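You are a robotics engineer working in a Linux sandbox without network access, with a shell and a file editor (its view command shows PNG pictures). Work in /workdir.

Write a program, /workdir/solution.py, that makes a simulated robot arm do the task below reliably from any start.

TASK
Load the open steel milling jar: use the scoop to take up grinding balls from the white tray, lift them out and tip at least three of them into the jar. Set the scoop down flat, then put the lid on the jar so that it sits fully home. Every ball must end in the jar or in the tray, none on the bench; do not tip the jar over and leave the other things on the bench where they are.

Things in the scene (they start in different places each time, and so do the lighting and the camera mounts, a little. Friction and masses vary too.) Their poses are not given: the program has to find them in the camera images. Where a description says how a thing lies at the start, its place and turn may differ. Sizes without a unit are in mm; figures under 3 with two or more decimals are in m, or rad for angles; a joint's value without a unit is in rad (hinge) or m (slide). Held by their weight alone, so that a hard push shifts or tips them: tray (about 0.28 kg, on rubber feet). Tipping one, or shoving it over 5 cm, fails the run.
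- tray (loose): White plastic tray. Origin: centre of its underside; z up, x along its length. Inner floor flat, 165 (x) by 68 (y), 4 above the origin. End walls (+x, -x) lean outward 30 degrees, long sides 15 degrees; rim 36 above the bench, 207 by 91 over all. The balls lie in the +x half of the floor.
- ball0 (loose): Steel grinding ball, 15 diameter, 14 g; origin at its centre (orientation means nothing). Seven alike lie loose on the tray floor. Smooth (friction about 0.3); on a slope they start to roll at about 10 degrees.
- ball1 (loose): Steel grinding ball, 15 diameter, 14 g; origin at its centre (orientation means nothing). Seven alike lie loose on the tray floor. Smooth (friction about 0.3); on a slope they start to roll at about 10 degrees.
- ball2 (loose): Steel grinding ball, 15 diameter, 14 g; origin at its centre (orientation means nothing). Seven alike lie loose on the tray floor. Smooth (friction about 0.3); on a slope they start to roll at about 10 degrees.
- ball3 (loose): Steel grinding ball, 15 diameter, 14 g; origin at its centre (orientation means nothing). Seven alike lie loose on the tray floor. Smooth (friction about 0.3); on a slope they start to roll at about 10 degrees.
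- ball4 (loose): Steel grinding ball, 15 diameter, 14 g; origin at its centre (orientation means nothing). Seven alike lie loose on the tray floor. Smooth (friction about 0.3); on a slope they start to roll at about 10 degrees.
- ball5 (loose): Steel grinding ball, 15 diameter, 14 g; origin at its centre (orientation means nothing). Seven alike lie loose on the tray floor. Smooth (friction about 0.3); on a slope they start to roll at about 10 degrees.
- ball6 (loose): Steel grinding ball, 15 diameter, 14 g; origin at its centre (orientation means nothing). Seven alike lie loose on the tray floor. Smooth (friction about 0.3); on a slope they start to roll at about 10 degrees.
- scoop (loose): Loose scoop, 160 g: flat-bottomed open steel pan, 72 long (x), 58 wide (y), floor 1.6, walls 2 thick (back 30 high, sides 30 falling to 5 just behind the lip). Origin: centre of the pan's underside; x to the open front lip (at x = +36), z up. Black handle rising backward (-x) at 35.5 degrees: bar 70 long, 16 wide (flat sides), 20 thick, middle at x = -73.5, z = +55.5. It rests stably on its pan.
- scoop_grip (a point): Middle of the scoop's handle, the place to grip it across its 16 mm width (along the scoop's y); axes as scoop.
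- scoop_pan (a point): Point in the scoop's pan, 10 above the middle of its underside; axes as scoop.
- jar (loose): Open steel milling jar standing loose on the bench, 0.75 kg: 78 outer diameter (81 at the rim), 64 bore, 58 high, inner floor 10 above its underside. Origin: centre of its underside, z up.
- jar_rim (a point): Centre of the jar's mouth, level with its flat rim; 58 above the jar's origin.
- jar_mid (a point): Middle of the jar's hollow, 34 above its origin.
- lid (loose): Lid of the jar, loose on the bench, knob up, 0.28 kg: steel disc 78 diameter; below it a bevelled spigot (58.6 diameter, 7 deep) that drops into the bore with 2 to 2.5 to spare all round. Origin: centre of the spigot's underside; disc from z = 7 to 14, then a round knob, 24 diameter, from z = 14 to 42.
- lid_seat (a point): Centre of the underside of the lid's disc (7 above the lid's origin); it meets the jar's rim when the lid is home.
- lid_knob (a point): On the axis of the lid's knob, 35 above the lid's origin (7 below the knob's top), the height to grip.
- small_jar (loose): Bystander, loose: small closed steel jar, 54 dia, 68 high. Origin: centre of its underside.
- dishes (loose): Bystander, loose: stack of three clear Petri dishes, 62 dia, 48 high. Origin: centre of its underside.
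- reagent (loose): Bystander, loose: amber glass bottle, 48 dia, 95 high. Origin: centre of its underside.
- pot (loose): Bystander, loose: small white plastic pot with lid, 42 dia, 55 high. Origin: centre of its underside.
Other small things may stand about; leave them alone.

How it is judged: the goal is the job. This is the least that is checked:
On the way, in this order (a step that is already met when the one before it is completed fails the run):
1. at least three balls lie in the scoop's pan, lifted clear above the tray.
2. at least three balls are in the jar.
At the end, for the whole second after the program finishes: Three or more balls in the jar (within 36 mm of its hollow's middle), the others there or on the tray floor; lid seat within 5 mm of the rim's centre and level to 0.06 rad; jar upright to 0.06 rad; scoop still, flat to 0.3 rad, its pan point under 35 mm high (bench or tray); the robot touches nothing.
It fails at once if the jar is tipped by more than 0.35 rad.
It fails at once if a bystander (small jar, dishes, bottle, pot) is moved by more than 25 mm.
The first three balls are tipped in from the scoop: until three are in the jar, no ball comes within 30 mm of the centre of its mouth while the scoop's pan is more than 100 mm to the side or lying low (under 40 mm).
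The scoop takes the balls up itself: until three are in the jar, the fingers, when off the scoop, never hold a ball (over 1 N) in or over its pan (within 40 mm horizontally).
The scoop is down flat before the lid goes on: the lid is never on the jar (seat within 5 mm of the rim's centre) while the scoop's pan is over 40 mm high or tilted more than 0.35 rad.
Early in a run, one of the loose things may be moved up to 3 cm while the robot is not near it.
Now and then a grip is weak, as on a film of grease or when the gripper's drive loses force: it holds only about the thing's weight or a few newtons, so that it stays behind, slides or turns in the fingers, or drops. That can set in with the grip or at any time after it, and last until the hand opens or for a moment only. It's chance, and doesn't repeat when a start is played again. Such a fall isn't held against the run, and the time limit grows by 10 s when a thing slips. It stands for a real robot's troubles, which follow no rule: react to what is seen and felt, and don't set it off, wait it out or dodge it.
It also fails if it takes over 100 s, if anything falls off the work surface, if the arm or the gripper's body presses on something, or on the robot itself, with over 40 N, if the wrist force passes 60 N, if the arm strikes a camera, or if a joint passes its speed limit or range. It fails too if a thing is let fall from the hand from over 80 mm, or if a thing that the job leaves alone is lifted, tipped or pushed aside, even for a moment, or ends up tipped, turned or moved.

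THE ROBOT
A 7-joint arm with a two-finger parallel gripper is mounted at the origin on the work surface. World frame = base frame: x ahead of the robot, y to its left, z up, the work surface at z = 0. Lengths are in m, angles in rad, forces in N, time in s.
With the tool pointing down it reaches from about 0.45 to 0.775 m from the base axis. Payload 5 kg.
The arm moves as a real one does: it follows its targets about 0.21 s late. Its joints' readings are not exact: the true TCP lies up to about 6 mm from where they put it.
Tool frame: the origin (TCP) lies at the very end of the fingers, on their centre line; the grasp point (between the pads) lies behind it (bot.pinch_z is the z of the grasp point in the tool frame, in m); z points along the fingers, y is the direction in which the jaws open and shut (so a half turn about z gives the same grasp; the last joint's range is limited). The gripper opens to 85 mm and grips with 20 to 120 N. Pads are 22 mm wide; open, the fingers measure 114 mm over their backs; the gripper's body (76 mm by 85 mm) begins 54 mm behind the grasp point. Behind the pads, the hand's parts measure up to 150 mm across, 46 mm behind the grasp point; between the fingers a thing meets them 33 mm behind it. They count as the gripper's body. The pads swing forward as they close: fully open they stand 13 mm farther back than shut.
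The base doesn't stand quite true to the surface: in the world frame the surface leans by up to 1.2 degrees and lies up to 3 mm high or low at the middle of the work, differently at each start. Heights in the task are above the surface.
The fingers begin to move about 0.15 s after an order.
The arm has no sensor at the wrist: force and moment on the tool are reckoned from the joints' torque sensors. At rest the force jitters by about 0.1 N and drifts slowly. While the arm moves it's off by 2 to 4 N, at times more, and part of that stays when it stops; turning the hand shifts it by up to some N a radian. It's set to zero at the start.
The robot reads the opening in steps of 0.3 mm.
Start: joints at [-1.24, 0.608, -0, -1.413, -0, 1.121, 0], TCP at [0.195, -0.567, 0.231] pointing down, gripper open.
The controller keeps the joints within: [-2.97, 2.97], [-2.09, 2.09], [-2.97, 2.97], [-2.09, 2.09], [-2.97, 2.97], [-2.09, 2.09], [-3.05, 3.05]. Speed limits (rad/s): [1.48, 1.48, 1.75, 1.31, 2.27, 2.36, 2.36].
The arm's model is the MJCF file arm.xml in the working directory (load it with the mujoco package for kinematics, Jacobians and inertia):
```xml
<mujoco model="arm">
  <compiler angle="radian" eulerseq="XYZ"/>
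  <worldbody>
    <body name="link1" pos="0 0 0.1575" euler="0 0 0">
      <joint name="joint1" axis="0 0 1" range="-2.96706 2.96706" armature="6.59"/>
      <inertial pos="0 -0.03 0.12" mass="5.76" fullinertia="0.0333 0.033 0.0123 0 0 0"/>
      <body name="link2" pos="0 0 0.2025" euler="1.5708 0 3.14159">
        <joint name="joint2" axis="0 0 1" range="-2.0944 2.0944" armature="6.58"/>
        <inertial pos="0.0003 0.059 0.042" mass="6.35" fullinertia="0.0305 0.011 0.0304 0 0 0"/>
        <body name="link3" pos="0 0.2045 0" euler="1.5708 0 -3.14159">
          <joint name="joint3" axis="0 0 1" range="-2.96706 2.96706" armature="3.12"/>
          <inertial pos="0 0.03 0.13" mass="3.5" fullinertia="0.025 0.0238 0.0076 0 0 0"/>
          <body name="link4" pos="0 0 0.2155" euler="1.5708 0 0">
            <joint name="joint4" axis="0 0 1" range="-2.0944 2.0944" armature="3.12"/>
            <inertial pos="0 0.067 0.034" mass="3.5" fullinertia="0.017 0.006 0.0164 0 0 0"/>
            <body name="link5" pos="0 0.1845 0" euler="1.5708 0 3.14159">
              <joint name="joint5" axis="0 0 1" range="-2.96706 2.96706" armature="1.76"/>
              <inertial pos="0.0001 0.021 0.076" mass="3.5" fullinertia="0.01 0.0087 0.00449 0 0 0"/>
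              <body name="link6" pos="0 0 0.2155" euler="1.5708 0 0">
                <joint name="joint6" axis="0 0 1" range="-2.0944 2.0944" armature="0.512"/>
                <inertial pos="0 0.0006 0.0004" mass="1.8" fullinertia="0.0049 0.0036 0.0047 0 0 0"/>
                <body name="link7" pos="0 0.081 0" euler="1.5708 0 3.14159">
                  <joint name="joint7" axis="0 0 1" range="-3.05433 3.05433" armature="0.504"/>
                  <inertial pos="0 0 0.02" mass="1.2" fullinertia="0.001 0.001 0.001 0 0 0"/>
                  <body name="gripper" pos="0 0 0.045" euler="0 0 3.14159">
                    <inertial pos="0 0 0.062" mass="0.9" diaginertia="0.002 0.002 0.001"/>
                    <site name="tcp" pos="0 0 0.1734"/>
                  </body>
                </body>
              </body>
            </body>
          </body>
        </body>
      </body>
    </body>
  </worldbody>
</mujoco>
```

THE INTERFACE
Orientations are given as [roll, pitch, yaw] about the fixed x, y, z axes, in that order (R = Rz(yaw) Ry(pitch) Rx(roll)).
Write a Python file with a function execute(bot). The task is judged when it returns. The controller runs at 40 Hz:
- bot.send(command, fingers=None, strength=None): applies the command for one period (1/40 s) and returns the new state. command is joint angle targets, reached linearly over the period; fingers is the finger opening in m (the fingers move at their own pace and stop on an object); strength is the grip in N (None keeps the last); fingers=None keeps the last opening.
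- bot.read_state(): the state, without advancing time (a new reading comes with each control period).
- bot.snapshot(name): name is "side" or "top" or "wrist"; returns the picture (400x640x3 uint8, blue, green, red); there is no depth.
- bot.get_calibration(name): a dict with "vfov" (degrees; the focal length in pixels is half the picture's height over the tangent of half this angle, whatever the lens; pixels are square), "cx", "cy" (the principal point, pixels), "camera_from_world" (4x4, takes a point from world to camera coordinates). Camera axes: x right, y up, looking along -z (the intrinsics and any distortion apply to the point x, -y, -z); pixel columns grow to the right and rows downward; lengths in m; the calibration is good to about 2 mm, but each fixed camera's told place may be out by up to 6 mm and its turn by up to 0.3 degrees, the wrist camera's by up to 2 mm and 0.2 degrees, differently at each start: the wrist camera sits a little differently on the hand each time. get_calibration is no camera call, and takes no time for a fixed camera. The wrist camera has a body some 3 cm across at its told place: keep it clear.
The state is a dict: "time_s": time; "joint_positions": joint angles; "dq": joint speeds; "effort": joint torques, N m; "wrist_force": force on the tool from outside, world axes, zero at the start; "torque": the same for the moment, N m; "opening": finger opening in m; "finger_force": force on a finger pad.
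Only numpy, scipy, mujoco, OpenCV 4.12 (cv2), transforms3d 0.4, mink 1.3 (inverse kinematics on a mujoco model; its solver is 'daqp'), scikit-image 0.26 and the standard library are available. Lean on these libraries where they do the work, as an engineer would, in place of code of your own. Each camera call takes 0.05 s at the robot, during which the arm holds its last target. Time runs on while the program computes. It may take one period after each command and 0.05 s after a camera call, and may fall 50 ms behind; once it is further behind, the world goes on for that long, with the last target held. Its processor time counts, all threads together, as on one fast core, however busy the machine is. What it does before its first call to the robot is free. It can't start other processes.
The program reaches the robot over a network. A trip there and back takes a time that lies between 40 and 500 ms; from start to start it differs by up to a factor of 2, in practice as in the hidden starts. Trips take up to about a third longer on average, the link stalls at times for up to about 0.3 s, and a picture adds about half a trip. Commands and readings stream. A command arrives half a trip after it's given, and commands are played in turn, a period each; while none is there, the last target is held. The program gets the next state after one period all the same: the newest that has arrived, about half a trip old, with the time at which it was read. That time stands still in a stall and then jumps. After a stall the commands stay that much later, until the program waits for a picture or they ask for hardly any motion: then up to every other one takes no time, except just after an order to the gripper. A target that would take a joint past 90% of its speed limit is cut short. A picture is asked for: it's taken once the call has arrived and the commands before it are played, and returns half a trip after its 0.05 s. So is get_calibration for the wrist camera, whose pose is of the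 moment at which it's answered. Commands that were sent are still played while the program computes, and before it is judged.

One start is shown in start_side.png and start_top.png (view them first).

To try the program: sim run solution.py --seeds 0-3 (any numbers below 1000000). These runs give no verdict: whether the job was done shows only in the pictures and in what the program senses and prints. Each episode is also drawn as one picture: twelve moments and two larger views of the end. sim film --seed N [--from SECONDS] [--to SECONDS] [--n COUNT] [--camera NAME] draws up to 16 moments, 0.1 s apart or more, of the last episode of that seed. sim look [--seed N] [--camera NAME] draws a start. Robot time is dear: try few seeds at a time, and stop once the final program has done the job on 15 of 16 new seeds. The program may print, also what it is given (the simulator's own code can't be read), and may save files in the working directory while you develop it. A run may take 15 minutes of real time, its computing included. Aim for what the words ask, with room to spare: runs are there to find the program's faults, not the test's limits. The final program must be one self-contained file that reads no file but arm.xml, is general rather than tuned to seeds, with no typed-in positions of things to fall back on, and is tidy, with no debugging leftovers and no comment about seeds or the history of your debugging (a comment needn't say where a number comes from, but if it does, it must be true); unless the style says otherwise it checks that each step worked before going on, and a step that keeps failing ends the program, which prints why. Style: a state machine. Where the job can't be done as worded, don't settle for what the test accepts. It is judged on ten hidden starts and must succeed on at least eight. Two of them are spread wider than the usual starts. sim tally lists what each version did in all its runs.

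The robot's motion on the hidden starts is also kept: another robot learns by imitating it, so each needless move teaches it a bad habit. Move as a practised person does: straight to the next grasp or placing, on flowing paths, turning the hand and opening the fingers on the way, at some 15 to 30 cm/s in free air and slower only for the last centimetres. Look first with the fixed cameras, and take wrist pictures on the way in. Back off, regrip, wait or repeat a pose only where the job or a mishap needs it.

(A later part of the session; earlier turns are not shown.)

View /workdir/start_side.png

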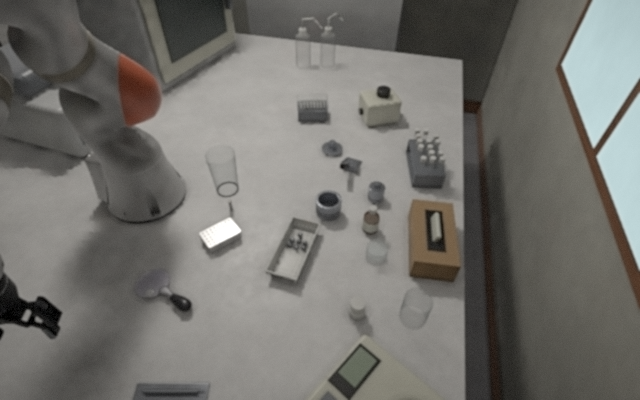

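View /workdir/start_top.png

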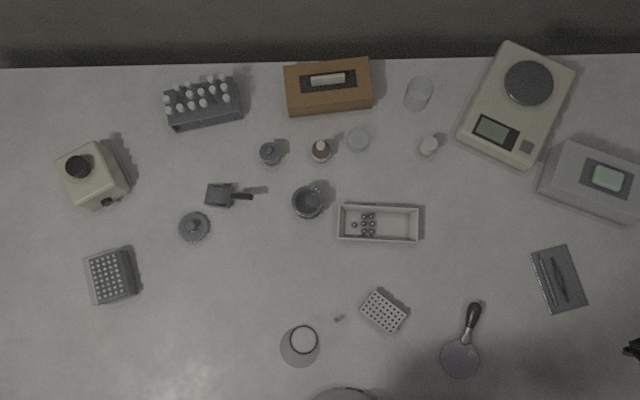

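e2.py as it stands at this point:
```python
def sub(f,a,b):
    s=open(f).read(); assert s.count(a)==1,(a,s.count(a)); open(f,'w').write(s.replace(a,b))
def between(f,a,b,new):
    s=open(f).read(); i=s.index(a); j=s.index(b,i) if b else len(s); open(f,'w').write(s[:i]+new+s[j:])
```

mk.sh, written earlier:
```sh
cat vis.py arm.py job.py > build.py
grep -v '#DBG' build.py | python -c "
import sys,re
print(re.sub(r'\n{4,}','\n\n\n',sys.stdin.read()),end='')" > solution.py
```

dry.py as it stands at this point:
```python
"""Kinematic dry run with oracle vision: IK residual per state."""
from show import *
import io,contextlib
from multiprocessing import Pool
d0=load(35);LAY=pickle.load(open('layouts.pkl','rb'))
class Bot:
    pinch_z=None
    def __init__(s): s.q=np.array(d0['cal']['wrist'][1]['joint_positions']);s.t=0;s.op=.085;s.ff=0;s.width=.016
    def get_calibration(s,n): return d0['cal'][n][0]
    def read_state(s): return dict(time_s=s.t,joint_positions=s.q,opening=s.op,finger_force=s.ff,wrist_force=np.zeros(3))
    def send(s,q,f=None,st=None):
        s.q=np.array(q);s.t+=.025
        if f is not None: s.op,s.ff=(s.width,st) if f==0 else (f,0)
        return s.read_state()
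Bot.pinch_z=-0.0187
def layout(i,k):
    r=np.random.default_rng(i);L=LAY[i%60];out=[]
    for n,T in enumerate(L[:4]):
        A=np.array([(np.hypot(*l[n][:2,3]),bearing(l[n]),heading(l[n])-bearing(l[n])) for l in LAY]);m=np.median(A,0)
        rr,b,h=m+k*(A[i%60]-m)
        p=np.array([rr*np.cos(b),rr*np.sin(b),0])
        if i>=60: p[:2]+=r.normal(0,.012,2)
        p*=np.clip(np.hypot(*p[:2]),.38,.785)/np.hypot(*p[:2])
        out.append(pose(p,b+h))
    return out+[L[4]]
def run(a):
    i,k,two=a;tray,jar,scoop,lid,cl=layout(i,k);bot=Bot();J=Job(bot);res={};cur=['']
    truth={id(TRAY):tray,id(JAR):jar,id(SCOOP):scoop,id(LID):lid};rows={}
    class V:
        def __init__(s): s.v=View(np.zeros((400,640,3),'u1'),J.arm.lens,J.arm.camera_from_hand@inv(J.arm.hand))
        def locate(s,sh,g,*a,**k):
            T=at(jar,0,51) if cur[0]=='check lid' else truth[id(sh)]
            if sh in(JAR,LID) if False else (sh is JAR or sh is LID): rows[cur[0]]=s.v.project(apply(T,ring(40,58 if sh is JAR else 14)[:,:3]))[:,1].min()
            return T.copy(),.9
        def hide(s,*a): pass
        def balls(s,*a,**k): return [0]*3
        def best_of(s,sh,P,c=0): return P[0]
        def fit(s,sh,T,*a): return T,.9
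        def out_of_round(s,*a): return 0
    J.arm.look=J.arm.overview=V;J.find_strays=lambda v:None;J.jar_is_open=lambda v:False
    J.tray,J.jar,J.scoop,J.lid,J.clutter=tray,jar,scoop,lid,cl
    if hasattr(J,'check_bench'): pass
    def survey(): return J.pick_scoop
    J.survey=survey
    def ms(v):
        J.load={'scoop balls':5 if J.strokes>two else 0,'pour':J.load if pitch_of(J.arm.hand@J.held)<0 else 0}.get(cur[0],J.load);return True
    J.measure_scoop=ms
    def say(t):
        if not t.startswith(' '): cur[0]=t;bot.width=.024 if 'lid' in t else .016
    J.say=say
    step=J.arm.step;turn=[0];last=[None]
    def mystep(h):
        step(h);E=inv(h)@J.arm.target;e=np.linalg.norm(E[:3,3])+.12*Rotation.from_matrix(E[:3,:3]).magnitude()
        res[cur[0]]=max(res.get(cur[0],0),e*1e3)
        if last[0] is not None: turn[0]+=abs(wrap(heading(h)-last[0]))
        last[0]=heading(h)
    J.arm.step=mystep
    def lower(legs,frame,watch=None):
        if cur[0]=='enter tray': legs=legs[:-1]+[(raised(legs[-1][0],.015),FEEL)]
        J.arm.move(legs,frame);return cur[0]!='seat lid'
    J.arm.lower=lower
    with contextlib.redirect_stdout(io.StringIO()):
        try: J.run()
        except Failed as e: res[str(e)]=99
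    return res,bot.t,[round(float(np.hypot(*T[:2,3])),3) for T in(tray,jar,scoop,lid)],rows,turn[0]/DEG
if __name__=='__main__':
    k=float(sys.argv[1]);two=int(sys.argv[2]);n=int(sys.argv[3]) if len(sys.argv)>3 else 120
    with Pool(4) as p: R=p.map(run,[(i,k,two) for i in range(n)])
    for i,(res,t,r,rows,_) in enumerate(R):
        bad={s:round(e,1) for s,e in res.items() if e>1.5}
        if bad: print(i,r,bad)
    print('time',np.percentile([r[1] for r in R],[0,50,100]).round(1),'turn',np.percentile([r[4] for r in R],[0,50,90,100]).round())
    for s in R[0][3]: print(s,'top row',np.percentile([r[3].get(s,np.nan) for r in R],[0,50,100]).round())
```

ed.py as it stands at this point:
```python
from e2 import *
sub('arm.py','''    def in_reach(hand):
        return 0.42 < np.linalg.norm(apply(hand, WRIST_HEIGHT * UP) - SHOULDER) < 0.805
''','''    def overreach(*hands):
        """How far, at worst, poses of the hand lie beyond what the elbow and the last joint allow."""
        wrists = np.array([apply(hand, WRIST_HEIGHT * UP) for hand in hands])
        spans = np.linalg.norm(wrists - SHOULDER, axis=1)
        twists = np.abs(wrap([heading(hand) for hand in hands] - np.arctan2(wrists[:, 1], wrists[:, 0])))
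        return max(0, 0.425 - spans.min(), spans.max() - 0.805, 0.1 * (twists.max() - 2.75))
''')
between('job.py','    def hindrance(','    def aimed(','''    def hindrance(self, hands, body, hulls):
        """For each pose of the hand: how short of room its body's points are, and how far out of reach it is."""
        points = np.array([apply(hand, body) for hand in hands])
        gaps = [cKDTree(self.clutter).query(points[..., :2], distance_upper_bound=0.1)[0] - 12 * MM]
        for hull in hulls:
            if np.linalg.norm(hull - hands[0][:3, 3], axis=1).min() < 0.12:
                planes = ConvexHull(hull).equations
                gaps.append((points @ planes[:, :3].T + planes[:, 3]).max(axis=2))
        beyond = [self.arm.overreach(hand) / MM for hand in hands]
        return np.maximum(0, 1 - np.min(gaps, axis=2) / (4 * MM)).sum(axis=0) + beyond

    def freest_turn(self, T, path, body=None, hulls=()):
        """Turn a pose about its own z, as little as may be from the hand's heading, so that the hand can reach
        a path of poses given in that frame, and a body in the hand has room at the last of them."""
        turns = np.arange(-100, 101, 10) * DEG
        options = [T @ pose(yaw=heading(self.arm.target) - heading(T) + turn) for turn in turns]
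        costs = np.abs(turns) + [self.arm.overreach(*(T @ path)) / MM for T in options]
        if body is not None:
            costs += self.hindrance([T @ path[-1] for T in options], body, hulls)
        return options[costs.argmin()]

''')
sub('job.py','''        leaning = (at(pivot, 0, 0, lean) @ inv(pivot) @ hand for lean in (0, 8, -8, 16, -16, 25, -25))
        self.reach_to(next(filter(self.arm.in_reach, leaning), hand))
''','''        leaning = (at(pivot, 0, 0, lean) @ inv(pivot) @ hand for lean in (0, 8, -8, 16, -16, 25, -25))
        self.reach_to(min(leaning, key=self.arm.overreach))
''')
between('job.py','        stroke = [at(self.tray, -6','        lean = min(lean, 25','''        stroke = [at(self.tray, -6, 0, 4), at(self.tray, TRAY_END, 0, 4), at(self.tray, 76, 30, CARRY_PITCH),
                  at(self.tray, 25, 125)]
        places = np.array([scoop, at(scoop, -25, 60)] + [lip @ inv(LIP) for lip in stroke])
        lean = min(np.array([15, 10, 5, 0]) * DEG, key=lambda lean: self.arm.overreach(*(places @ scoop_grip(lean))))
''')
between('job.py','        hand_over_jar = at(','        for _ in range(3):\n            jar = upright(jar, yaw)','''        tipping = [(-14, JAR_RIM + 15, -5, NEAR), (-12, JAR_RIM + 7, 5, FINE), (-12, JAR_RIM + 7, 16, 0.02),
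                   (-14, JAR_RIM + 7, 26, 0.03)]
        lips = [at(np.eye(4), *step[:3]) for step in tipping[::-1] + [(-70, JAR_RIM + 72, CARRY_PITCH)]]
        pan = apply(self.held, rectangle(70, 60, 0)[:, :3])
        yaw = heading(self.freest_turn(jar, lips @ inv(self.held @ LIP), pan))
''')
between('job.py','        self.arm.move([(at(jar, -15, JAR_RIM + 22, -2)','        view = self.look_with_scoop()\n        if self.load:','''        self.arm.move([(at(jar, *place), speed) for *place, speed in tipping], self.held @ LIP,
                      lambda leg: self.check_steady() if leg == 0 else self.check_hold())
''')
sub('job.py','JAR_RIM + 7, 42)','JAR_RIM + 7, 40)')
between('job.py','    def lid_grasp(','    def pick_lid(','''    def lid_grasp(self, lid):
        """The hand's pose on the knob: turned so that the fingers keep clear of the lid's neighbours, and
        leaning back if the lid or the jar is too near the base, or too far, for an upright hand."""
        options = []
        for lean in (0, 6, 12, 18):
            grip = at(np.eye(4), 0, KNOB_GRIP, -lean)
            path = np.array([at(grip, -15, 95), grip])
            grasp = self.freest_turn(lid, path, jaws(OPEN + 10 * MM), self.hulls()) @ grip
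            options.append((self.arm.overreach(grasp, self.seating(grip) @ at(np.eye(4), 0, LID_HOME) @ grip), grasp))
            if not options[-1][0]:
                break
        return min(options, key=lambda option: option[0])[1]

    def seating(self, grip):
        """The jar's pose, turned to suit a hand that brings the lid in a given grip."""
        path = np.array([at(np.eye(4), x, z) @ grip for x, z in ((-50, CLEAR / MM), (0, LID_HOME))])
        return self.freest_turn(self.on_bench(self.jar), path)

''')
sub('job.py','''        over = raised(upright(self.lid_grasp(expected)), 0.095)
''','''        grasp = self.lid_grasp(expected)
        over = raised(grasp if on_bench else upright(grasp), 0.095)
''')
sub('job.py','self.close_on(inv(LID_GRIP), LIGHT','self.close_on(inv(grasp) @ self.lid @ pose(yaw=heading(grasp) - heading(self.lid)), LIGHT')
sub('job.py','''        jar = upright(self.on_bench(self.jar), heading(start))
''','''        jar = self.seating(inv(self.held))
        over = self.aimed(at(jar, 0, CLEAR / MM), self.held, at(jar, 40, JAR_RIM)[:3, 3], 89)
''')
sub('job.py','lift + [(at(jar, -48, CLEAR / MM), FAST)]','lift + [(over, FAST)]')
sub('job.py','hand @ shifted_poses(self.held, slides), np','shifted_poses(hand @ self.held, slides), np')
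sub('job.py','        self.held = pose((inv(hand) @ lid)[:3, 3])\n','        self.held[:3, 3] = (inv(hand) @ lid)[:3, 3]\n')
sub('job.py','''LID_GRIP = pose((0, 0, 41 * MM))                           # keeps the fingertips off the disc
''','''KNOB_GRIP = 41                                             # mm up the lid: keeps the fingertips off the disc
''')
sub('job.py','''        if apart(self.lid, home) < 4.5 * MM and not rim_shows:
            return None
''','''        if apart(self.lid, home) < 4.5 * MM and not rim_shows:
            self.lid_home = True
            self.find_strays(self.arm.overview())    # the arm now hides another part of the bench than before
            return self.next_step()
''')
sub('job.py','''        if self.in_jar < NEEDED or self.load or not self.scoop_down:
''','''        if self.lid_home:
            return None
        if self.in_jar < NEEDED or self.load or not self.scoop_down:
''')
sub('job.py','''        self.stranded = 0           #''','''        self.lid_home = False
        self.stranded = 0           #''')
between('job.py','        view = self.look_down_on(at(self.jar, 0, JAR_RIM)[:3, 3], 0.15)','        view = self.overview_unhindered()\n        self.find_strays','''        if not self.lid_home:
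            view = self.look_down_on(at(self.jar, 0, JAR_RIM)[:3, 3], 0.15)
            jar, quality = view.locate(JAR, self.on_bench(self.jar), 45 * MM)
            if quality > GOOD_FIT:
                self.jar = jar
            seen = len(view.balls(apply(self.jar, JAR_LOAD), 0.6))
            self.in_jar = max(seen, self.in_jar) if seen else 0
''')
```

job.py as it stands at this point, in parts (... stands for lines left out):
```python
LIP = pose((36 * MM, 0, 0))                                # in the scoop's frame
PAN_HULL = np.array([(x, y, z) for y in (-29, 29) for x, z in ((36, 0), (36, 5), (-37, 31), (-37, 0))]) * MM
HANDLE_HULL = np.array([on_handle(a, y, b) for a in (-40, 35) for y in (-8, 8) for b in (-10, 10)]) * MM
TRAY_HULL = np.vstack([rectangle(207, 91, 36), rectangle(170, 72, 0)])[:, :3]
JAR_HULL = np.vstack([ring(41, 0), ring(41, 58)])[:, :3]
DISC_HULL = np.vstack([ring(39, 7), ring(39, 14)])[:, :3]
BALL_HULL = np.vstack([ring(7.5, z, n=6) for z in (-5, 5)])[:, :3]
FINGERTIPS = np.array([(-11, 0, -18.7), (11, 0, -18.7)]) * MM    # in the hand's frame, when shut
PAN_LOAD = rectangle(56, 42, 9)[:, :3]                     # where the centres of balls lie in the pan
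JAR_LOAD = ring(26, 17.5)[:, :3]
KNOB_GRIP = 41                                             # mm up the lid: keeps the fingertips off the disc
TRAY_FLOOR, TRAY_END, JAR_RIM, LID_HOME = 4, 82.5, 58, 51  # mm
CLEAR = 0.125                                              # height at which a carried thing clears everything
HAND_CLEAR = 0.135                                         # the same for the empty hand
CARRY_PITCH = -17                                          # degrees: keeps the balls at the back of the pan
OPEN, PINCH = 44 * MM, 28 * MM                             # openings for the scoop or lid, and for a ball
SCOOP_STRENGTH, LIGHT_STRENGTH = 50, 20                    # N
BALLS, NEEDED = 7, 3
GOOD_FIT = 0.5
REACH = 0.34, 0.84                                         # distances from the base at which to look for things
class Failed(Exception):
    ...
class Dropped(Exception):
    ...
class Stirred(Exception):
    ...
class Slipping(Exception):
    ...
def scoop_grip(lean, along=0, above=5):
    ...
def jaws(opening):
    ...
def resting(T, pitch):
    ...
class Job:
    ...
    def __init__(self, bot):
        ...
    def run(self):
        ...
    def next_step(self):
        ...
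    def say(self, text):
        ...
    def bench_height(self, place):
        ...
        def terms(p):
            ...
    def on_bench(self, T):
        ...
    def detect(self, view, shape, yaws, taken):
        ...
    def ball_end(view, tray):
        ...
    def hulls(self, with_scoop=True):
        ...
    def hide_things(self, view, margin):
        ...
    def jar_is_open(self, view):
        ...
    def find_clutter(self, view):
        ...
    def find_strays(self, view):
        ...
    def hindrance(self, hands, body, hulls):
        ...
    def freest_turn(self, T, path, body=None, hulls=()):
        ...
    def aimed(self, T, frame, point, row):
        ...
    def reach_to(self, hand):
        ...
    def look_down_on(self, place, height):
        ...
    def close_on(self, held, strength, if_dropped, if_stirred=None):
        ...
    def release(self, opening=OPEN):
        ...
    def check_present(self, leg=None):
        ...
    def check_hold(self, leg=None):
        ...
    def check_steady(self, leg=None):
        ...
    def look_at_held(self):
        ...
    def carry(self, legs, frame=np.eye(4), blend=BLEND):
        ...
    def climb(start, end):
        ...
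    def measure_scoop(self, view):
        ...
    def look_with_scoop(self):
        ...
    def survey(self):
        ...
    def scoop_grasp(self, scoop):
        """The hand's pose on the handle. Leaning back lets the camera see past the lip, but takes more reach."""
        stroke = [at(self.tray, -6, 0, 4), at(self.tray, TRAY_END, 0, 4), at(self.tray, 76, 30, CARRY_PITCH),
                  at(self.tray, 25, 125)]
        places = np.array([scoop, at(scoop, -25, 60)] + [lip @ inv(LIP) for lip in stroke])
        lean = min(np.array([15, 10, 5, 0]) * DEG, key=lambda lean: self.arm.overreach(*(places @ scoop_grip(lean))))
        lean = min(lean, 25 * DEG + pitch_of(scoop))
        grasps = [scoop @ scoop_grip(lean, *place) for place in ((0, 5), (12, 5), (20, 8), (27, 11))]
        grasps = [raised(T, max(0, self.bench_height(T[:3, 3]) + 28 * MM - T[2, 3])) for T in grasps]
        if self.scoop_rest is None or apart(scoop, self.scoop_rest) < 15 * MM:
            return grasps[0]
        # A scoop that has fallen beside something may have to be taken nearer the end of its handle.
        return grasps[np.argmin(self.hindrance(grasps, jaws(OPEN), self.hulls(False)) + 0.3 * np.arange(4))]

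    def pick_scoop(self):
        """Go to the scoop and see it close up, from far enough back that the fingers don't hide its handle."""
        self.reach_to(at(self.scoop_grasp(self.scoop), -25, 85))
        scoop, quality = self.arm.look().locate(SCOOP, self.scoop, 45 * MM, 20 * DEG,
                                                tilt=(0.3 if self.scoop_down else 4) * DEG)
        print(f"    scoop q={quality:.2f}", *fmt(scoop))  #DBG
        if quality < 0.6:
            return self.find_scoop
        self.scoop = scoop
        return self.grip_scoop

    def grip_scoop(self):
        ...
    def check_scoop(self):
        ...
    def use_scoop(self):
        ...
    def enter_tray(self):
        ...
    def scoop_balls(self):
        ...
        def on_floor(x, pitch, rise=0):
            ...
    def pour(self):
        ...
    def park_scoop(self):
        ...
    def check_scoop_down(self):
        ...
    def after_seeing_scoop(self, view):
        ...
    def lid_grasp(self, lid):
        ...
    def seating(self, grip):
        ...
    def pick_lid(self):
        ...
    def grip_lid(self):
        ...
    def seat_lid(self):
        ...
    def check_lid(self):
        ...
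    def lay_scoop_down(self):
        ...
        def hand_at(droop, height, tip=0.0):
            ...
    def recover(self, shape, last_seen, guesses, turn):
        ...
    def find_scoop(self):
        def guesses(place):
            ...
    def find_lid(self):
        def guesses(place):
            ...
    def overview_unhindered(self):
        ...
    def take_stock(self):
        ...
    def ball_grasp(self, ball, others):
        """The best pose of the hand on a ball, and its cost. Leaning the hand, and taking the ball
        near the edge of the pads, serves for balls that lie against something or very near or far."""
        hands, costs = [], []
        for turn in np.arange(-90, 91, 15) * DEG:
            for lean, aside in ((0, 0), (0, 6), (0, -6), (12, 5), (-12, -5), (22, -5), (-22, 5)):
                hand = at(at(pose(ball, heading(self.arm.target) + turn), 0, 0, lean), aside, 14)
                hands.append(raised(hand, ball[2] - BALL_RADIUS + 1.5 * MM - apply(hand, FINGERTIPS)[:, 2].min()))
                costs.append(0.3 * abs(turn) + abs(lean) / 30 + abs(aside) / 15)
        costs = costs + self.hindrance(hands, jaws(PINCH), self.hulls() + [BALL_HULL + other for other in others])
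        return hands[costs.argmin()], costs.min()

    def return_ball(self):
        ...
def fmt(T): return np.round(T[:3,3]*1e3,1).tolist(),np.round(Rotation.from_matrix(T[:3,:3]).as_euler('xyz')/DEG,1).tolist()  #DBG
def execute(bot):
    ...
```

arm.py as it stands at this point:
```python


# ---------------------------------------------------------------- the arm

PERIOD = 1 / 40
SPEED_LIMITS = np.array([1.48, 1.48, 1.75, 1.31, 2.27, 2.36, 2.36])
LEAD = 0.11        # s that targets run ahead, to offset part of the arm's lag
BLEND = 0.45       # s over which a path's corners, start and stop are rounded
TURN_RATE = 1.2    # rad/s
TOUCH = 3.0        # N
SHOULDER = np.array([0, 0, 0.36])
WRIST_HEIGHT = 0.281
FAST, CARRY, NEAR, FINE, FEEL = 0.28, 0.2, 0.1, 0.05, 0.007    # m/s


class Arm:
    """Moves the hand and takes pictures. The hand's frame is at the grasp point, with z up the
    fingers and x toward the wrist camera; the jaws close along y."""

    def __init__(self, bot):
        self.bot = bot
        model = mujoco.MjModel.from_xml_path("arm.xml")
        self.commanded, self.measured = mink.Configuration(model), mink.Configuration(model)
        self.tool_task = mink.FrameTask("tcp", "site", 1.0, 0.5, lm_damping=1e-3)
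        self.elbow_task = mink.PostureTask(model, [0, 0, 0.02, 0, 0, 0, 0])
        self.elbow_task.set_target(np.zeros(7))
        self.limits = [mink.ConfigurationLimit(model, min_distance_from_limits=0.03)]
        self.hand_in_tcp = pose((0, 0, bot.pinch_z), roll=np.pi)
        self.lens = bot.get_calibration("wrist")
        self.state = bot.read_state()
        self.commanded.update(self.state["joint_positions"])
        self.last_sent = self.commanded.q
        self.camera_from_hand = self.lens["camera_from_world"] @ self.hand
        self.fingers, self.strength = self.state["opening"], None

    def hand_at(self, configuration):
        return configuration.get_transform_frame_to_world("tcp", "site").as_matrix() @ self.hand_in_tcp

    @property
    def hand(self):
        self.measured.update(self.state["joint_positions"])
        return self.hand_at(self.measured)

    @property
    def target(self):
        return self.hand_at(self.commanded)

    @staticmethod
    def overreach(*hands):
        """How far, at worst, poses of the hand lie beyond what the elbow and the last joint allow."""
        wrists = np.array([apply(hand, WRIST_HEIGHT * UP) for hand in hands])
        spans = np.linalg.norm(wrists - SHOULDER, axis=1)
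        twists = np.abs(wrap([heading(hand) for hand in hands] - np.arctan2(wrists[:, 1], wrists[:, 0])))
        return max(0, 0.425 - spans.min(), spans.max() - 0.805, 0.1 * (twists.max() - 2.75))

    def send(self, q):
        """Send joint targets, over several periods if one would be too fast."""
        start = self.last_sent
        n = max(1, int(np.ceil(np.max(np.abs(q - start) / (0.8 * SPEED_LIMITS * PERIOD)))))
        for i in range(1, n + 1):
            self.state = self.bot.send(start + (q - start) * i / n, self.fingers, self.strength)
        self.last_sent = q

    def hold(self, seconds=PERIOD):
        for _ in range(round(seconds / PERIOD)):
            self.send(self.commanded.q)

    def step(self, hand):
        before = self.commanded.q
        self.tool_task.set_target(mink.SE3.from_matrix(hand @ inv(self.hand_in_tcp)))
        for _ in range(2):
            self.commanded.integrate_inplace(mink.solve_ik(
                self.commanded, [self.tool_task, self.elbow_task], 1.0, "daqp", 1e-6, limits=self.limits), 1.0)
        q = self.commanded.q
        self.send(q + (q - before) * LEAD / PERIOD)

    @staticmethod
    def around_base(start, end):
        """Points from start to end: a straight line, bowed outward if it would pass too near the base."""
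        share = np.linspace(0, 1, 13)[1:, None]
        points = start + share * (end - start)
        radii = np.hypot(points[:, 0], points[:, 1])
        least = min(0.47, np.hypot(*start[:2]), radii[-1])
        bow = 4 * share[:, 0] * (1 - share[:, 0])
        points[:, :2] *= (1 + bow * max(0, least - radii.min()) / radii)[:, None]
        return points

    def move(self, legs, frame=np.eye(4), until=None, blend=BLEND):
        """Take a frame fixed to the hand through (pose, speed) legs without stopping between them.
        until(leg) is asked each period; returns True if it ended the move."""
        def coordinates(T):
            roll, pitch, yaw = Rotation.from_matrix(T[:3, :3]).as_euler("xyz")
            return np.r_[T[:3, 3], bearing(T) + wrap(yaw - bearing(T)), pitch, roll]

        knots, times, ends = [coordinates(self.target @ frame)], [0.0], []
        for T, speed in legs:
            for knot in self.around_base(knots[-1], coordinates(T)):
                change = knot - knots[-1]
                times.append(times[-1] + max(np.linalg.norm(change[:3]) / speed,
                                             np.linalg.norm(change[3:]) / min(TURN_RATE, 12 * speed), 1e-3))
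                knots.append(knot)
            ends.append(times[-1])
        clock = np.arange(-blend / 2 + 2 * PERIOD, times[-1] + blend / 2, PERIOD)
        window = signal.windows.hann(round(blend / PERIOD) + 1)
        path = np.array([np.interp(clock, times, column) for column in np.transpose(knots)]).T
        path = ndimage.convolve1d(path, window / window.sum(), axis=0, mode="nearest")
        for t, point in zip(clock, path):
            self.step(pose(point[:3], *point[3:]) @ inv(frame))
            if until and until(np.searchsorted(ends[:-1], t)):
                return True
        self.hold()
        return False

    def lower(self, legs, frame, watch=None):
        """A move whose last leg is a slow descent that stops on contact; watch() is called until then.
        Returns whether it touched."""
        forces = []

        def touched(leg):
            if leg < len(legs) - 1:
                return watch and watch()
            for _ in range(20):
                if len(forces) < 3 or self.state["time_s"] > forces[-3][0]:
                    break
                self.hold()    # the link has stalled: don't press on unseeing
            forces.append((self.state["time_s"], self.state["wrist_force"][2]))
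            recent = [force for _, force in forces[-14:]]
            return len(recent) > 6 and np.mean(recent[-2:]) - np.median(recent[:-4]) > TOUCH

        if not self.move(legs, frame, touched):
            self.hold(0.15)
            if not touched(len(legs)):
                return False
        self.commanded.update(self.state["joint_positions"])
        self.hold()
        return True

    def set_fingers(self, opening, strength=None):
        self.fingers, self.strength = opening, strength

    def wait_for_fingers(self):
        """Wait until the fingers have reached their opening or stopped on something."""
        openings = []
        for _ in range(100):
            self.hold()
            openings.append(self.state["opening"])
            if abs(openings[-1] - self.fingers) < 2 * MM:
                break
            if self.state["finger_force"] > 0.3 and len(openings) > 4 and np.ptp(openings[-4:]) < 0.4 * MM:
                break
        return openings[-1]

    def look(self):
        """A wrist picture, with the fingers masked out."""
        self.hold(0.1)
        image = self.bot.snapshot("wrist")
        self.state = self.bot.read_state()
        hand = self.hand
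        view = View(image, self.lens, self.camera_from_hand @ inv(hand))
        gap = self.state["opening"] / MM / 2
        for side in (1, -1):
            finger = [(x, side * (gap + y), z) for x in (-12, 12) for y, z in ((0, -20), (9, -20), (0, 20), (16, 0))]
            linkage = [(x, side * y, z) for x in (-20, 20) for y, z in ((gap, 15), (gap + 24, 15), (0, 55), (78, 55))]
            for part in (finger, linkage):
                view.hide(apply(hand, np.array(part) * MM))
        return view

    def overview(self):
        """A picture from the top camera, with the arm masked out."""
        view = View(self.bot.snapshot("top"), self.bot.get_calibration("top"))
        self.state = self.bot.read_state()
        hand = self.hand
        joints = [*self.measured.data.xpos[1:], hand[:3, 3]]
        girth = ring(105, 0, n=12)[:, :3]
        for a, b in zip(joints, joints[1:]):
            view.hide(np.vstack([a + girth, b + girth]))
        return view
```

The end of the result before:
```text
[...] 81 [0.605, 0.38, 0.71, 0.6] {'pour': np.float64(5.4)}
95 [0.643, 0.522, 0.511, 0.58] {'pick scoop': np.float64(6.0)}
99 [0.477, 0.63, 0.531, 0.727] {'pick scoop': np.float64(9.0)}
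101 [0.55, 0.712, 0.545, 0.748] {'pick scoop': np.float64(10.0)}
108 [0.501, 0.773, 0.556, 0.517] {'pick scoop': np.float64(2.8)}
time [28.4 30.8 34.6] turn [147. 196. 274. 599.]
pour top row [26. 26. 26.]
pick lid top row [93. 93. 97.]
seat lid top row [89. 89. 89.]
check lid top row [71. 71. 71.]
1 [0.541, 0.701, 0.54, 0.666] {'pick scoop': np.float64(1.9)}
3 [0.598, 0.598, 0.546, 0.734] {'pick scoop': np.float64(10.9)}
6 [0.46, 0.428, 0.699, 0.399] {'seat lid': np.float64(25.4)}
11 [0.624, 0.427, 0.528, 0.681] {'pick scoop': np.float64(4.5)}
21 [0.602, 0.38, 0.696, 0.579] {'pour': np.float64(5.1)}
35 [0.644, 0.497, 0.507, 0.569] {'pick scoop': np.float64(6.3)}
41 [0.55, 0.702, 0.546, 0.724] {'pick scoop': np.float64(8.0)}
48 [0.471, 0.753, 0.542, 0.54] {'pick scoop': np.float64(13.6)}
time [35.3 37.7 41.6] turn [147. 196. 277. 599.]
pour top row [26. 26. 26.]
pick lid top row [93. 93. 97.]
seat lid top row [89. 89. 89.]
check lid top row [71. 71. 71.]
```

```bash
cd /workdir && python - <<'E'
import re
s=open('dry.py').read()
s=s.replace("        if not t.startswith(' '): cur[0]=t;","        if VERB: print(t,'hdg-brg %.0f pitch %.0f'%(wrap(heading(J.arm.target)-bearing(J.arm.target))/DEG,pitch_of(J.arm.target)/DEG),bot.q.round(2),file=sys.stderr)\n        if not t.startswith(' '): cur[0]=t;")
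s=s.replace("class Bot:","VERB=False\nclass Bot:").replace("        if bad: print(i,r,bad)","        if bad or _>290: print(i,r,{k:float(v) for k,v in bad.items()},round(_))")
open('dry.py','w').write(s)
E
python dry.py 1.3 0; python -c "
import dry
dry.VERB=True
for i in (6,21,48): print(dry.run((i,1.3,0)))"
```

```text
1 [0.541, 0.701, 0.54, 0.666] {'pick scoop': 1.9} 209
3 [0.598, 0.598, 0.546, 0.734] {'pick scoop': 10.9} 183
6 [0.46, 0.428, 0.699, 0.399] {'seat lid': 25.4} 599
11 [0.624, 0.427, 0.528, 0.681] {'pick scoop': 4.5} 170
21 [0.602, 0.38, 0.696, 0.579] {'pour': 5.1} 328
35 [0.644, 0.497, 0.507, 0.569] {'pick scoop': 6.3} 210
41 [0.55, 0.702, 0.546, 0.724] {'pick scoop': 8.0} 202
48 [0.471, 0.753, 0.542, 0.54] {'pick scoop': 13.6} 203
59 [0.527, 0.488, 0.603, 0.733] {} 313
64 [0.704, 0.398, 0.541, 0.642] {} 317
75 [0.503, 0.711, 0.682, 0.747] {} 291
81 [0.605, 0.38, 0.71, 0.6] {'pour': 5.4} 328
95 [0.643, 0.522, 0.511, 0.58] {'pick scoop': 6.0} 210
99 [0.477, 0.63, 0.531, 0.727] {'pick scoop': 9.0} 158
101 [0.55, 0.712, 0.545, 0.748] {'pick scoop': 10.0} 202
108 [0.501, 0.773, 0.556, 0.517] {'pick scoop': 2.8} 243
119 [0.508, 0.478, 0.606, 0.742] {} 293
time [28.4 30.8 34.6] turn [147. 196. 274. 599.]
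pour top row [26. 26. 26.]
pick lid top row [93. 93. 97.]
seat lid top row [89. 89. 89.]
check lid top row [71. 71. 71.]
({'pick scoop': np.float64(1.5528416789508014e-06), 'grip scoop': np.float64(4.7047009269418434e-07), 'enter tray': np.float64(5.975401503121635e-06), 'scoop balls': np.float64(3.8116770555223438e-06), 'pour': np.float64(1.3431484759789316e-05), 'park scoop': np.float64(2.8100167545424476e-05), 'pick lid': np.float64(1.5784074697306698e-06), 'grip lid': np.float64(1.5123358540178922e-06), 'seat lid': np.float64(25.4484878553619), 'check lid': np.float64(4.4145008002991694e-07)}, 34.624999999999105, [0.46, 0.428, 0.699, 0.399], {'pour': np.float64(25.9997466890392), 'pick lid': np.float64(94.60486879069533), 'seat lid': np.float64(89.11909260084117), 'check lid': np.float64(71.21112660670076)}, np.float64(599.4367596059236))
({'pick scoop': np.float64(1.4344565852390854e-06), 'grip scoop': np.float64(4.869962377900586e-07), 'enter tray': np.float64(3.722093695677541e-06), 'scoop balls': np.float64(2.472193043422062e-06), 'pour': np.float64(5.143040070824882), 'park scoop': np.float64(6.010631883321098e-05), 'pick lid': np.float64(4.745727072440802e-06), 'grip lid': np.float64(1.9902242101779197e-06), 'seat lid': np.float64(2.3459332713432658e-05), 'check lid': np.float64(2.358817714663972e-06)}, 31.79999999999926, [0.602, 0.38, 0.696, 0.579], {'pour': np.float64(26.002538892036313), 'pick lid': np.float64(96.8811799202051), 'seat lid': np.float64(88.99802222572866), 'check lid': np.float64(71.07526249946785)}, np.float64(327.53058164473725))
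({'pick scoop': np.float64(13.626644324868494), 'grip scoop': np.float64(1.0027320660270329e-06), 'enter tray': np.float64(7.134921232861848e-06), 'scoop balls': np.float64(2.325957909255494e-06), 'pour': np.float64(1.1254077746121836e-05), 'park scoop': np.float64(1.523959575328549e-05), 'pick lid': np.float64(1.5473294170221896e-05), 'grip lid': np.float64(9.649634217375847e-07), 'seat lid': np.float64(1.1372671551392837e-05), 'check lid': np.float64(4.229001816267905e-06)}, 31.249999999999293, [0.471, 0.753, 0.542, 0.54], {'pour': np.float64(26.030230186873467), 'pick lid': np.float64(93.00452139351984), 'seat lid': np.float64(88.99910275251698), 'check lid': np.float64(71.0765887690525)}, np.float64(202.65105627514453))
survey hdg-brg -0 pitch 0 [-1.24  0.61  0.   -1.41 -0.    1.12  0.  ]
pick scoop hdg-brg -0 pitch 0 [-1.24  0.61  0.   -1.41 -0.    1.12  0.  ]
grip scoop hdg-brg 64 pitch -15 [ 0.21  0.79  0.   -1.46  0.34  0.83 -1.45]
enter tray hdg-brg 61 pitch -15 [ 0.28  0.94  0.   -1.4   0.36  0.73 -1.42]
scoop balls hdg-brg 126 pitch -10 [-0.7   0.78  0.   -1.68  0.18  0.81 -2.41]
  5 balls in the pan hdg-brg 120 pitch -32 [-0.75  0.76 -0.   -1.6   0.42  1.22 -2.56]
pour hdg-brg 120 pitch -32 [-0.75  0.76 -0.   -1.6   0.42  1.22 -2.56]
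  5 tipped in, 3 to be seen past the lip hdg-brg 105 pitch 11 [-0.14  0.41 -0.   -2.01 -0.29  0.71 -1.49]
park scoop hdg-brg 105 pitch 11 [-0.14  0.41 -0.   -2.01 -0.29  0.71 -1.49]
pick lid hdg-brg 61 pitch -15 [ 0.28  0.94  0.   -1.4   0.36  0.73 -1.42]
grip lid hdg-brg 149 pitch -6 [ 0.54  0.54  0.   -1.9   0.07  0.79 -2.69]
seat lid hdg-brg 145 pitch -6 [ 0.61  0.68  0.   -2.05  0.12  0.5  -2.68]
check lid hdg-brg -144 pitch -6 [-0.02  0.59 -0.   -1.97 -0.09  0.67  2.63]
done: 5 balls in the jar, lid home hdg-brg -148 pitch -0 [ 0.01  0.49  0.   -1.88 -0.    0.78  2.59]
survey hdg-brg -0 pitch 0 [-1.24  0.61  0.   -1.41 -0.    1.12  0.  ]
pick scoop hdg-brg -0 pitch 0 [-1.24  0.61  0.   -1.41 -0.    1.12  0.  ]
grip scoop hdg-brg 57 pitch -15 [ 0.21  0.74  0.   -1.54  0.34  0.77 -1.34]
enter tray hdg-brg 54 pitch -15 [ 0.27  0.91  0.   -1.46  0.37  0.67 -1.32]
scoop balls hdg-brg 106 pitch -10 [-0.6   0.92  0.   -1.36  0.21  0.93 -2.05]
  5 balls in the pan hdg-brg 100 pitch -32 [-0.65  0.9  -0.   -1.31  0.55  1.23 -2.24]
pour hdg-brg 100 pitch -32 [-0.65  0.9  -0.   -1.31  0.55  1.23 -2.24]
  5 tipped in, 3 to be seen past the lip hdg-brg 148 pitch 11 [-0.14  0.38 -0.   -2.06 -0.21  0.56 -2.33]
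park scoop hdg-brg 148 pitch 11 [-0.14  0.38 -0.   -2.06 -0.21  0.56 -2.33]
pick lid hdg-brg 54 pitch -15 [ 0.27  0.91  0.   -1.46  0.37  0.67 -1.32]
grip lid hdg-brg 31 pitch -12 [ 0.71  0.54 -0.   -1.92  0.24  0.52 -0.8 ]
seat lid hdg-brg 27 pitch -12 [ 0.79  0.81  0.   -1.74  0.26  0.42 -0.75]
check lid hdg-brg 140 pitch -12 [-0.17  0.57  0.   -2.05  0.18  0.71 -2.68]
done: 5 balls in the jar, lid home hdg-brg 145 pitch -0 [-0.17  0.4  -0.   -2.02 -0.    0.72 -2.53]
survey hdg-brg -0 pitch 0 [-1.24  0.61  0.   -1.41 -0.    1.12  0.  ]
pick scoop hdg-brg -0 pitch 0 [-1.24  0.61  0.   -1.41 -0.    1.12  0.  ]
grip scoop hdg-brg 50 pitch -15 [ 0.25  0.47 -0.   -2.06  0.46  0.52 -1.39]
enter tray hdg-brg 46 pitch -15 [ 0.33  0.67  0.   -2.01  0.61  0.36 -1.48]
scoop balls hdg-brg 136 pitch -10 [-0.76  0.82  0.   -1.57  0.15  0.88 -2.53]
  5 balls in the pan hdg-brg 130 pitch -32 [-0.8   0.82 -0.   -1.47  0.35  1.32 -2.63]
pour hdg-brg 130 pitch -32 [-0.8   0.82 -0.   -1.47  0.35  1.32 -2.63]
  5 tipped in, 3 to be seen past the lip hdg-brg 57 pitch 11 [ 0.21  1.02 -0.   -0.91 -0.16  1.34 -0.89]
park scoop hdg-brg 57 pitch 11 [ 0.21  1.02 -0.   -0.91 -0.16  1.34 -0.89]
pick lid hdg-brg 46 pitch -15 [ 0.33  0.67  0.   -2.01  0.62  0.36 -1.49]
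grip lid hdg-brg 62 pitch -0 [ 0.17  0.61 -0.   -1.77 -0.    0.77 -1.08]
seat lid hdg-brg 58 pitch 0 [ 0.24  0.82 -0.   -1.7  -0.    0.62 -1.01]
check lid hdg-brg 58 pitch 0 [ 0.25  1.15  0.   -0.82  0.    1.17 -1.  ]
done: 5 balls in the jar, lid home hdg-brg 61 pitch 0 [ 0.18  0.99 -0.   -0.96  0.    1.2  -1.07]
```

```bash
cd /workdir && cat > ed.py <<'E'
from e2 import *
sub('job.py','''        turns = np.arange(-100, 101, 10) * DEG
        options = [T @ pose(yaw=heading(self.arm.target) - heading(T) + turn) for turn in turns]
''','''        turns = self.arm.turns(T, 10 * DEG)
        options = [T @ pose(yaw=heading(self.arm.target) - heading(T) + turn) for turn in turns]
''')
sub('job.py','for turn in np.arange(-90, 91, 15) * DEG:','for turn in self.arm.turns(pose(ball), 15 * DEG):')
sub('arm.py','''    def send(self, q):''','''    def turns(self, place, step):
        """The turns from its present heading that the hand can make at a place without unwinding."""
        hand = self.target
        twist = wrap(heading(hand) - bearing(hand)) + bearing(hand) - bearing(place)
        turns = np.arange(-round(1.8 / step), round(1.8 / step) + 1) * step
        return turns[np.abs(twist + turns) < MOST_TWIST]

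    def send(self, q):''')
sub('arm.py','twists.max() - 2.75','twists.max() - MOST_TWIST')
sub('arm.py','''WRIST_HEIGHT = 0.281
''','''WRIST_HEIGHT = 0.281
MOST_TWIST = 2.75  # rad between the hand's heading and its bearing from the base
''')
between('job.py','        places = np.array([scoop, at(scoop, -25, 60)]','        grasps = [scoop @ scoop_grip','''        places = np.array([scoop] + [lip @ inv(LIP) for lip in stroke])

        def overreach(lean):
            return self.arm.overreach(*(places @ scoop_grip(lean)), scoop @ scoop_grip(lean) @ SCOOP_LOOKOUT)

        lean = min(min(np.array([15, 10, 5, 0]) * DEG, key=overreach), 25 * DEG + pitch_of(scoop))
''')
sub('job.py','self.reach_to(at(self.scoop_grasp(self.scoop), -25, 85))','self.reach_to(self.scoop_grasp(self.scoop) @ SCOOP_LOOKOUT)')
sub('job.py','''KNOB_GRIP = 41 ''','''SCOOP_LOOKOUT = pose((-25 * MM, 0, 85 * MM))               # from the hand's pose on the handle
KNOB_GRIP = 41 ''')
E
python ed.py && bash mk.sh && python dry.py 1 0; python dry.py 1.3 0;  python dry.py 1.5 1 120
```

```text
time [28.3 30.3 32.1] turn [149. 186. 220. 256.]
pour top row [26. 26. 26.]
pick lid top row [93. 93. 95.]
seat lid top row [89. 89. 89.]
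check lid top row [71. 71. 71.]
1 [0.541, 0.701, 0.54, 0.666] {'pick scoop': 1.9} 209
6 [0.46, 0.428, 0.699, 0.399] {} 309
11 [0.624, 0.427, 0.528, 0.681] {'pick scoop': 4.5} 170
21 [0.602, 0.38, 0.696, 0.579] {'pour': 5.1} 328
59 [0.527, 0.488, 0.603, 0.733] {} 313
64 [0.704, 0.398, 0.541, 0.642] {} 317
75 [0.503, 0.711, 0.682, 0.747] {} 291
81 [0.605, 0.38, 0.71, 0.6] {'pour': 5.4} 328
95 [0.643, 0.522, 0.511, 0.58] {'pick scoop': 6.0} 210
99 [0.477, 0.63, 0.531, 0.727] {'pick scoop': 9.0} 158
108 [0.501, 0.773, 0.556, 0.517] {'pick scoop': 2.8} 243
119 [0.508, 0.478, 0.606, 0.742] {} 293
time [28.4 30.8 33.1] turn [147. 196. 274. 328.]
pour top row [26. 26. 26.]
pick lid top row [93. 93. 97.]
seat lid top row [89. 89. 89.]
check lid top row [71. 71. 71.]
1 [0.535, 0.721, 0.523, 0.675] {'pick scoop': 4.8} 217
4 [0.73, 0.391, 0.499, 0.659] {} 319
6 [0.443, 0.406, 0.706, 0.38] {} 331
11 [0.632, 0.405, 0.509, 0.692] {'pour': 8.8} 218
12 [0.477, 0.768, 0.525, 0.722] {} 292
15 [0.509, 0.727, 0.68, 0.754] {'pour': 76.9} 450
21 [0.606, 0.38, 0.703, 0.574] {'pour': 5.1} 326
29 [0.635, 0.46, 0.481, 0.545] {'pick scoop': 4.5} 201
34 [0.464, 0.588, 0.519, 0.647] {'pick scoop': 5.9} 178
35 [0.655, 0.485, 0.484, 0.563] {'pick scoop': 12.8} 219
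36 [0.648, 0.38, 0.534, 0.583] {'pour': 7.5} 282
38 [0.444, 0.693, 0.536, 0.72] {'pick scoop': 5.1} 184
39 [0.458, 0.635, 0.519, 0.754] {'pick scoop': 3.2} 157
42 [0.675, 0.38, 0.731, 0.597] {'pour': 8.1} 270
44 [0.604, 0.398, 0.692, 0.679] {} 316
46 [0.486, 0.74, 0.746, 0.572] {} 341
51 [0.432, 0.588, 0.519, 0.681] {'pick scoop': 3.1} 193
54 [0.444, 0.655, 0.709, 0.428] {'pick lid': 2.3} 220
58 [0.408, 0.725, 0.652, 0.507] {'enter tray': 8.4} 156
64 [0.725, 0.38, 0.521, 0.648] {'pour': 5.5} 359
66 [0.452, 0.402, 0.683, 0.38] {} 351
71 [0.631, 0.404, 0.517, 0.691] {'pick scoop': 4.5, 'pour': 2.5} 298
75 [0.495, 0.732, 0.685, 0.766] {} 360
81 [0.61, 0.38, 0.716, 0.595] {'pour': 5.4} 326
86 [0.405, 0.551, 0.53, 0.78] {'pick scoop': 2.2, 'enter tray': 11.7} 187
94 [0.473, 0.58, 0.521, 0.652] {'pick scoop': 3.6} 178
95 [0.654, 0.511, 0.489, 0.573] {'pick scoop': 11.6} 219
96 [0.636, 0.38, 0.542, 0.576] {'pour': 6.3} 282
103 [0.741, 0.518, 0.698, 0.477] {'enter tray': 7.9, 'scoop balls': 369.4} 187
104 [0.608, 0.391, 0.692, 0.696] {} 346
106 [0.495, 0.746, 0.749, 0.577] {} 331
111 [0.433, 0.591, 0.537, 0.688] {'pick scoop': 6.4} 183
118 [0.4, 0.731, 0.655, 0.507] {'enter tray': 15.8} 156
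time [ 35.4  38.1 294.5] turn [145. 204. 300. 450.]
pour top row [26. 26. 26.]
pick lid top row [93. 93. 97.]
seat lid top row [89. 89. 89.]
check lid top row [71. 71. 71.]
```

```bash
cd /workdir && python -c "
import dry
dry.VERB=True
for a in ((15,1.5,0),(103,1.5,1),(59,1.3,0),(46,1.5,0)): print(dry.run(a)[2],flush=True)" 2>&1 | grep -v "^survey\|^pick scoop\|^done"
```

```text
grip scoop hdg-brg 90 pitch -15 [ 0.06  0.91  0.   -1.22  0.3   1.06 -1.82]
enter tray hdg-brg 86 pitch -15 [ 0.13  1.01  0.   -1.23  0.33  0.93 -1.81]
scoop balls hdg-brg 109 pitch -10 [-0.78  0.78  0.   -1.66  0.23  0.78 -2.16]
  5 balls in the pan hdg-brg 103 pitch -32 [-0.84  0.75 -0.   -1.61  0.55  1.13 -2.38]
pour hdg-brg 103 pitch -32 [-0.84  0.75 -0.   -1.61  0.55  1.13 -2.38]
  5 tipped in, 3 to be seen past the lip hdg-brg -33 pitch 11 [ 0.01  0.93  0.   -1.08  0.1   1.3   0.51]
park scoop hdg-brg -33 pitch 11 [ 0.01  0.93  0.   -1.08  0.1   1.3   0.51]
pick lid hdg-brg 86 pitch -15 [ 0.13  1.02  0.   -1.23  0.33  0.93 -1.81]
grip lid hdg-brg 42 pitch -0 [ 0.66  1.01 -0.   -0.99  0.    1.14 -0.73]
seat lid hdg-brg 39 pitch 0 [ 0.7   1.23  0.   -0.8   0.    1.11 -0.69]
check lid hdg-brg 80 pitch 0 [-0.01  1.08  0.   -0.96  0.    1.1  -1.4 ]
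[0.509, 0.727, 0.68, 0.754]
grip scoop hdg-brg 78 pitch 0 [ 0.25  0.88  0.   -1.21 -0.    1.05 -1.36]
enter tray hdg-brg 76 pitch 0 [ 0.28  1.02  0.   -1.2  -0.    0.93 -1.33]
scoop balls hdg-brg 133 pitch 5 [-0.49  1.34 -0.   -0.49 -0.07  1.26 -2.29]
  0 balls in the pan hdg-brg 130 pitch -17 [-0.53  1.64  0.    0.27  0.23  1.98 -2.28]
enter tray hdg-brg 130 pitch -17 [-0.53  1.64  0.    0.27  0.23  1.98 -2.28]
scoop balls hdg-brg 133 pitch 35 [-0.52  2.06 -0.4   1.05 -0.18  1.77 -2.15]
  5 balls in the pan hdg-brg 130 pitch -17 [-0.53  1.49  0.   -0.02  0.22  1.83 -2.31]
pour hdg-brg 130 pitch -17 [-0.53  1.49  0.   -0.02  0.22  1.83 -2.31]
  5 tipped in, 3 to be seen past the lip hdg-brg 100 pitch 26 [ 0.31  0.61 -0.   -1.76 -0.59  0.9  -1.1 ]
park scoop hdg-brg 100 pitch 26 [ 0.31  0.61 -0.   -1.76 -0.59  0.9  -1.1 ]
pick lid hdg-brg 76 pitch 0 [ 0.28  1.02  0.   -1.2  -0.    0.92 -1.33]
grip lid hdg-brg 39 pitch -0 [ 0.93  0.48  0.   -2.   -0.    0.66 -0.68]
seat lid hdg-brg 36 pitch 0 [ 0.99  0.74 -0.   -1.9  -0.    0.51 -0.62]
check lid hdg-brg 79 pitch 0 [ 0.24  0.68 -0.   -1.77 -0.    0.68 -1.37]
[0.741, 0.518, 0.698, 0.477]
grip scoop hdg-brg 84 pitch -15 [ 0.33  0.72  0.   -1.58  0.34  0.87 -1.82]
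enter tray hdg-brg 80 pitch -15 [ 0.41  0.85  0.   -1.58  0.4   0.73 -1.82]
scoop balls hdg-brg 124 pitch -10 [-0.75  0.87  0.   -1.47  0.18  0.91 -2.34]
  5 balls in the pan hdg-brg 118 pitch -32 [-0.8   0.86 -0.   -1.39  0.43  1.3  -2.47]
pour hdg-brg 118 pitch -32 [-0.8   0.86 -0.   -1.39  0.43  1.3  -2.47]
  5 tipped in, 3 to be seen past the lip hdg-brg 88 pitch 11 [ 0.05  0.5  -0.   -1.87 -0.26  0.82 -1.24]
park scoop hdg-brg 88 pitch 11 [ 0.05  0.5  -0.   -1.87 -0.26  0.82 -1.24]
pick lid hdg-brg 80 pitch -15 [ 0.41  0.86  0.   -1.58  0.4   0.73 -1.82]
grip lid hdg-brg 19 pitch -0 [ 0.19  0.94 -0.   -1.13 -0.    1.07 -0.34]
seat lid hdg-brg 18 pitch 0 [ 0.21  1.17  0.   -0.92  0.    1.04 -0.32]
check lid hdg-brg 23 pitch 0 [ 0.12  0.64 -0.   -1.87 -0.    0.64 -0.41]
[0.527, 0.488, 0.603, 0.733]
grip scoop hdg-brg 98 pitch -15 [ 0.17  1.15  0.   -0.73  0.26  1.33 -1.87]
enter tray hdg-brg 94 pitch -15 [ 0.23  1.22  0.   -0.79  0.28  1.18 -1.85]
scoop balls hdg-brg 128 pitch -10 [-0.57  0.82  0.   -1.58  0.17  0.87 -2.42]
  5 balls in the pan hdg-brg 123 pitch -32 [-0.61  0.81 -0.   -1.49  0.4   1.28 -2.55]
pour hdg-brg 123 pitch -32 [-0.61  0.81 -0.   -1.49  0.4   1.28 -2.55]
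  5 tipped in, 3 to be seen past the lip hdg-brg 55 pitch 11 [ 0.15  0.98 -0.   -0.98 -0.15  1.31 -0.84]
park scoop hdg-brg 55 pitch 11 [ 0.15  0.98 -0.   -0.98 -0.15  1.31 -0.84]
pick lid hdg-brg 94 pitch -15 [ 0.23  1.23  0.   -0.79  0.28  1.18 -1.85]
grip lid hdg-brg 9 pitch -0 [ 0.94  0.62 -0.   -1.74 -0.    0.78 -0.16]
seat lid hdg-brg 8 pitch 0 [ 0.95  0.87  0.   -1.59 -0.    0.68 -0.15]
check lid hdg-brg 52 pitch 0 [ 0.18  1.12  0.   -0.89  0.    1.14 -0.91]
[0.486, 0.74, 0.746, 0.572]
```

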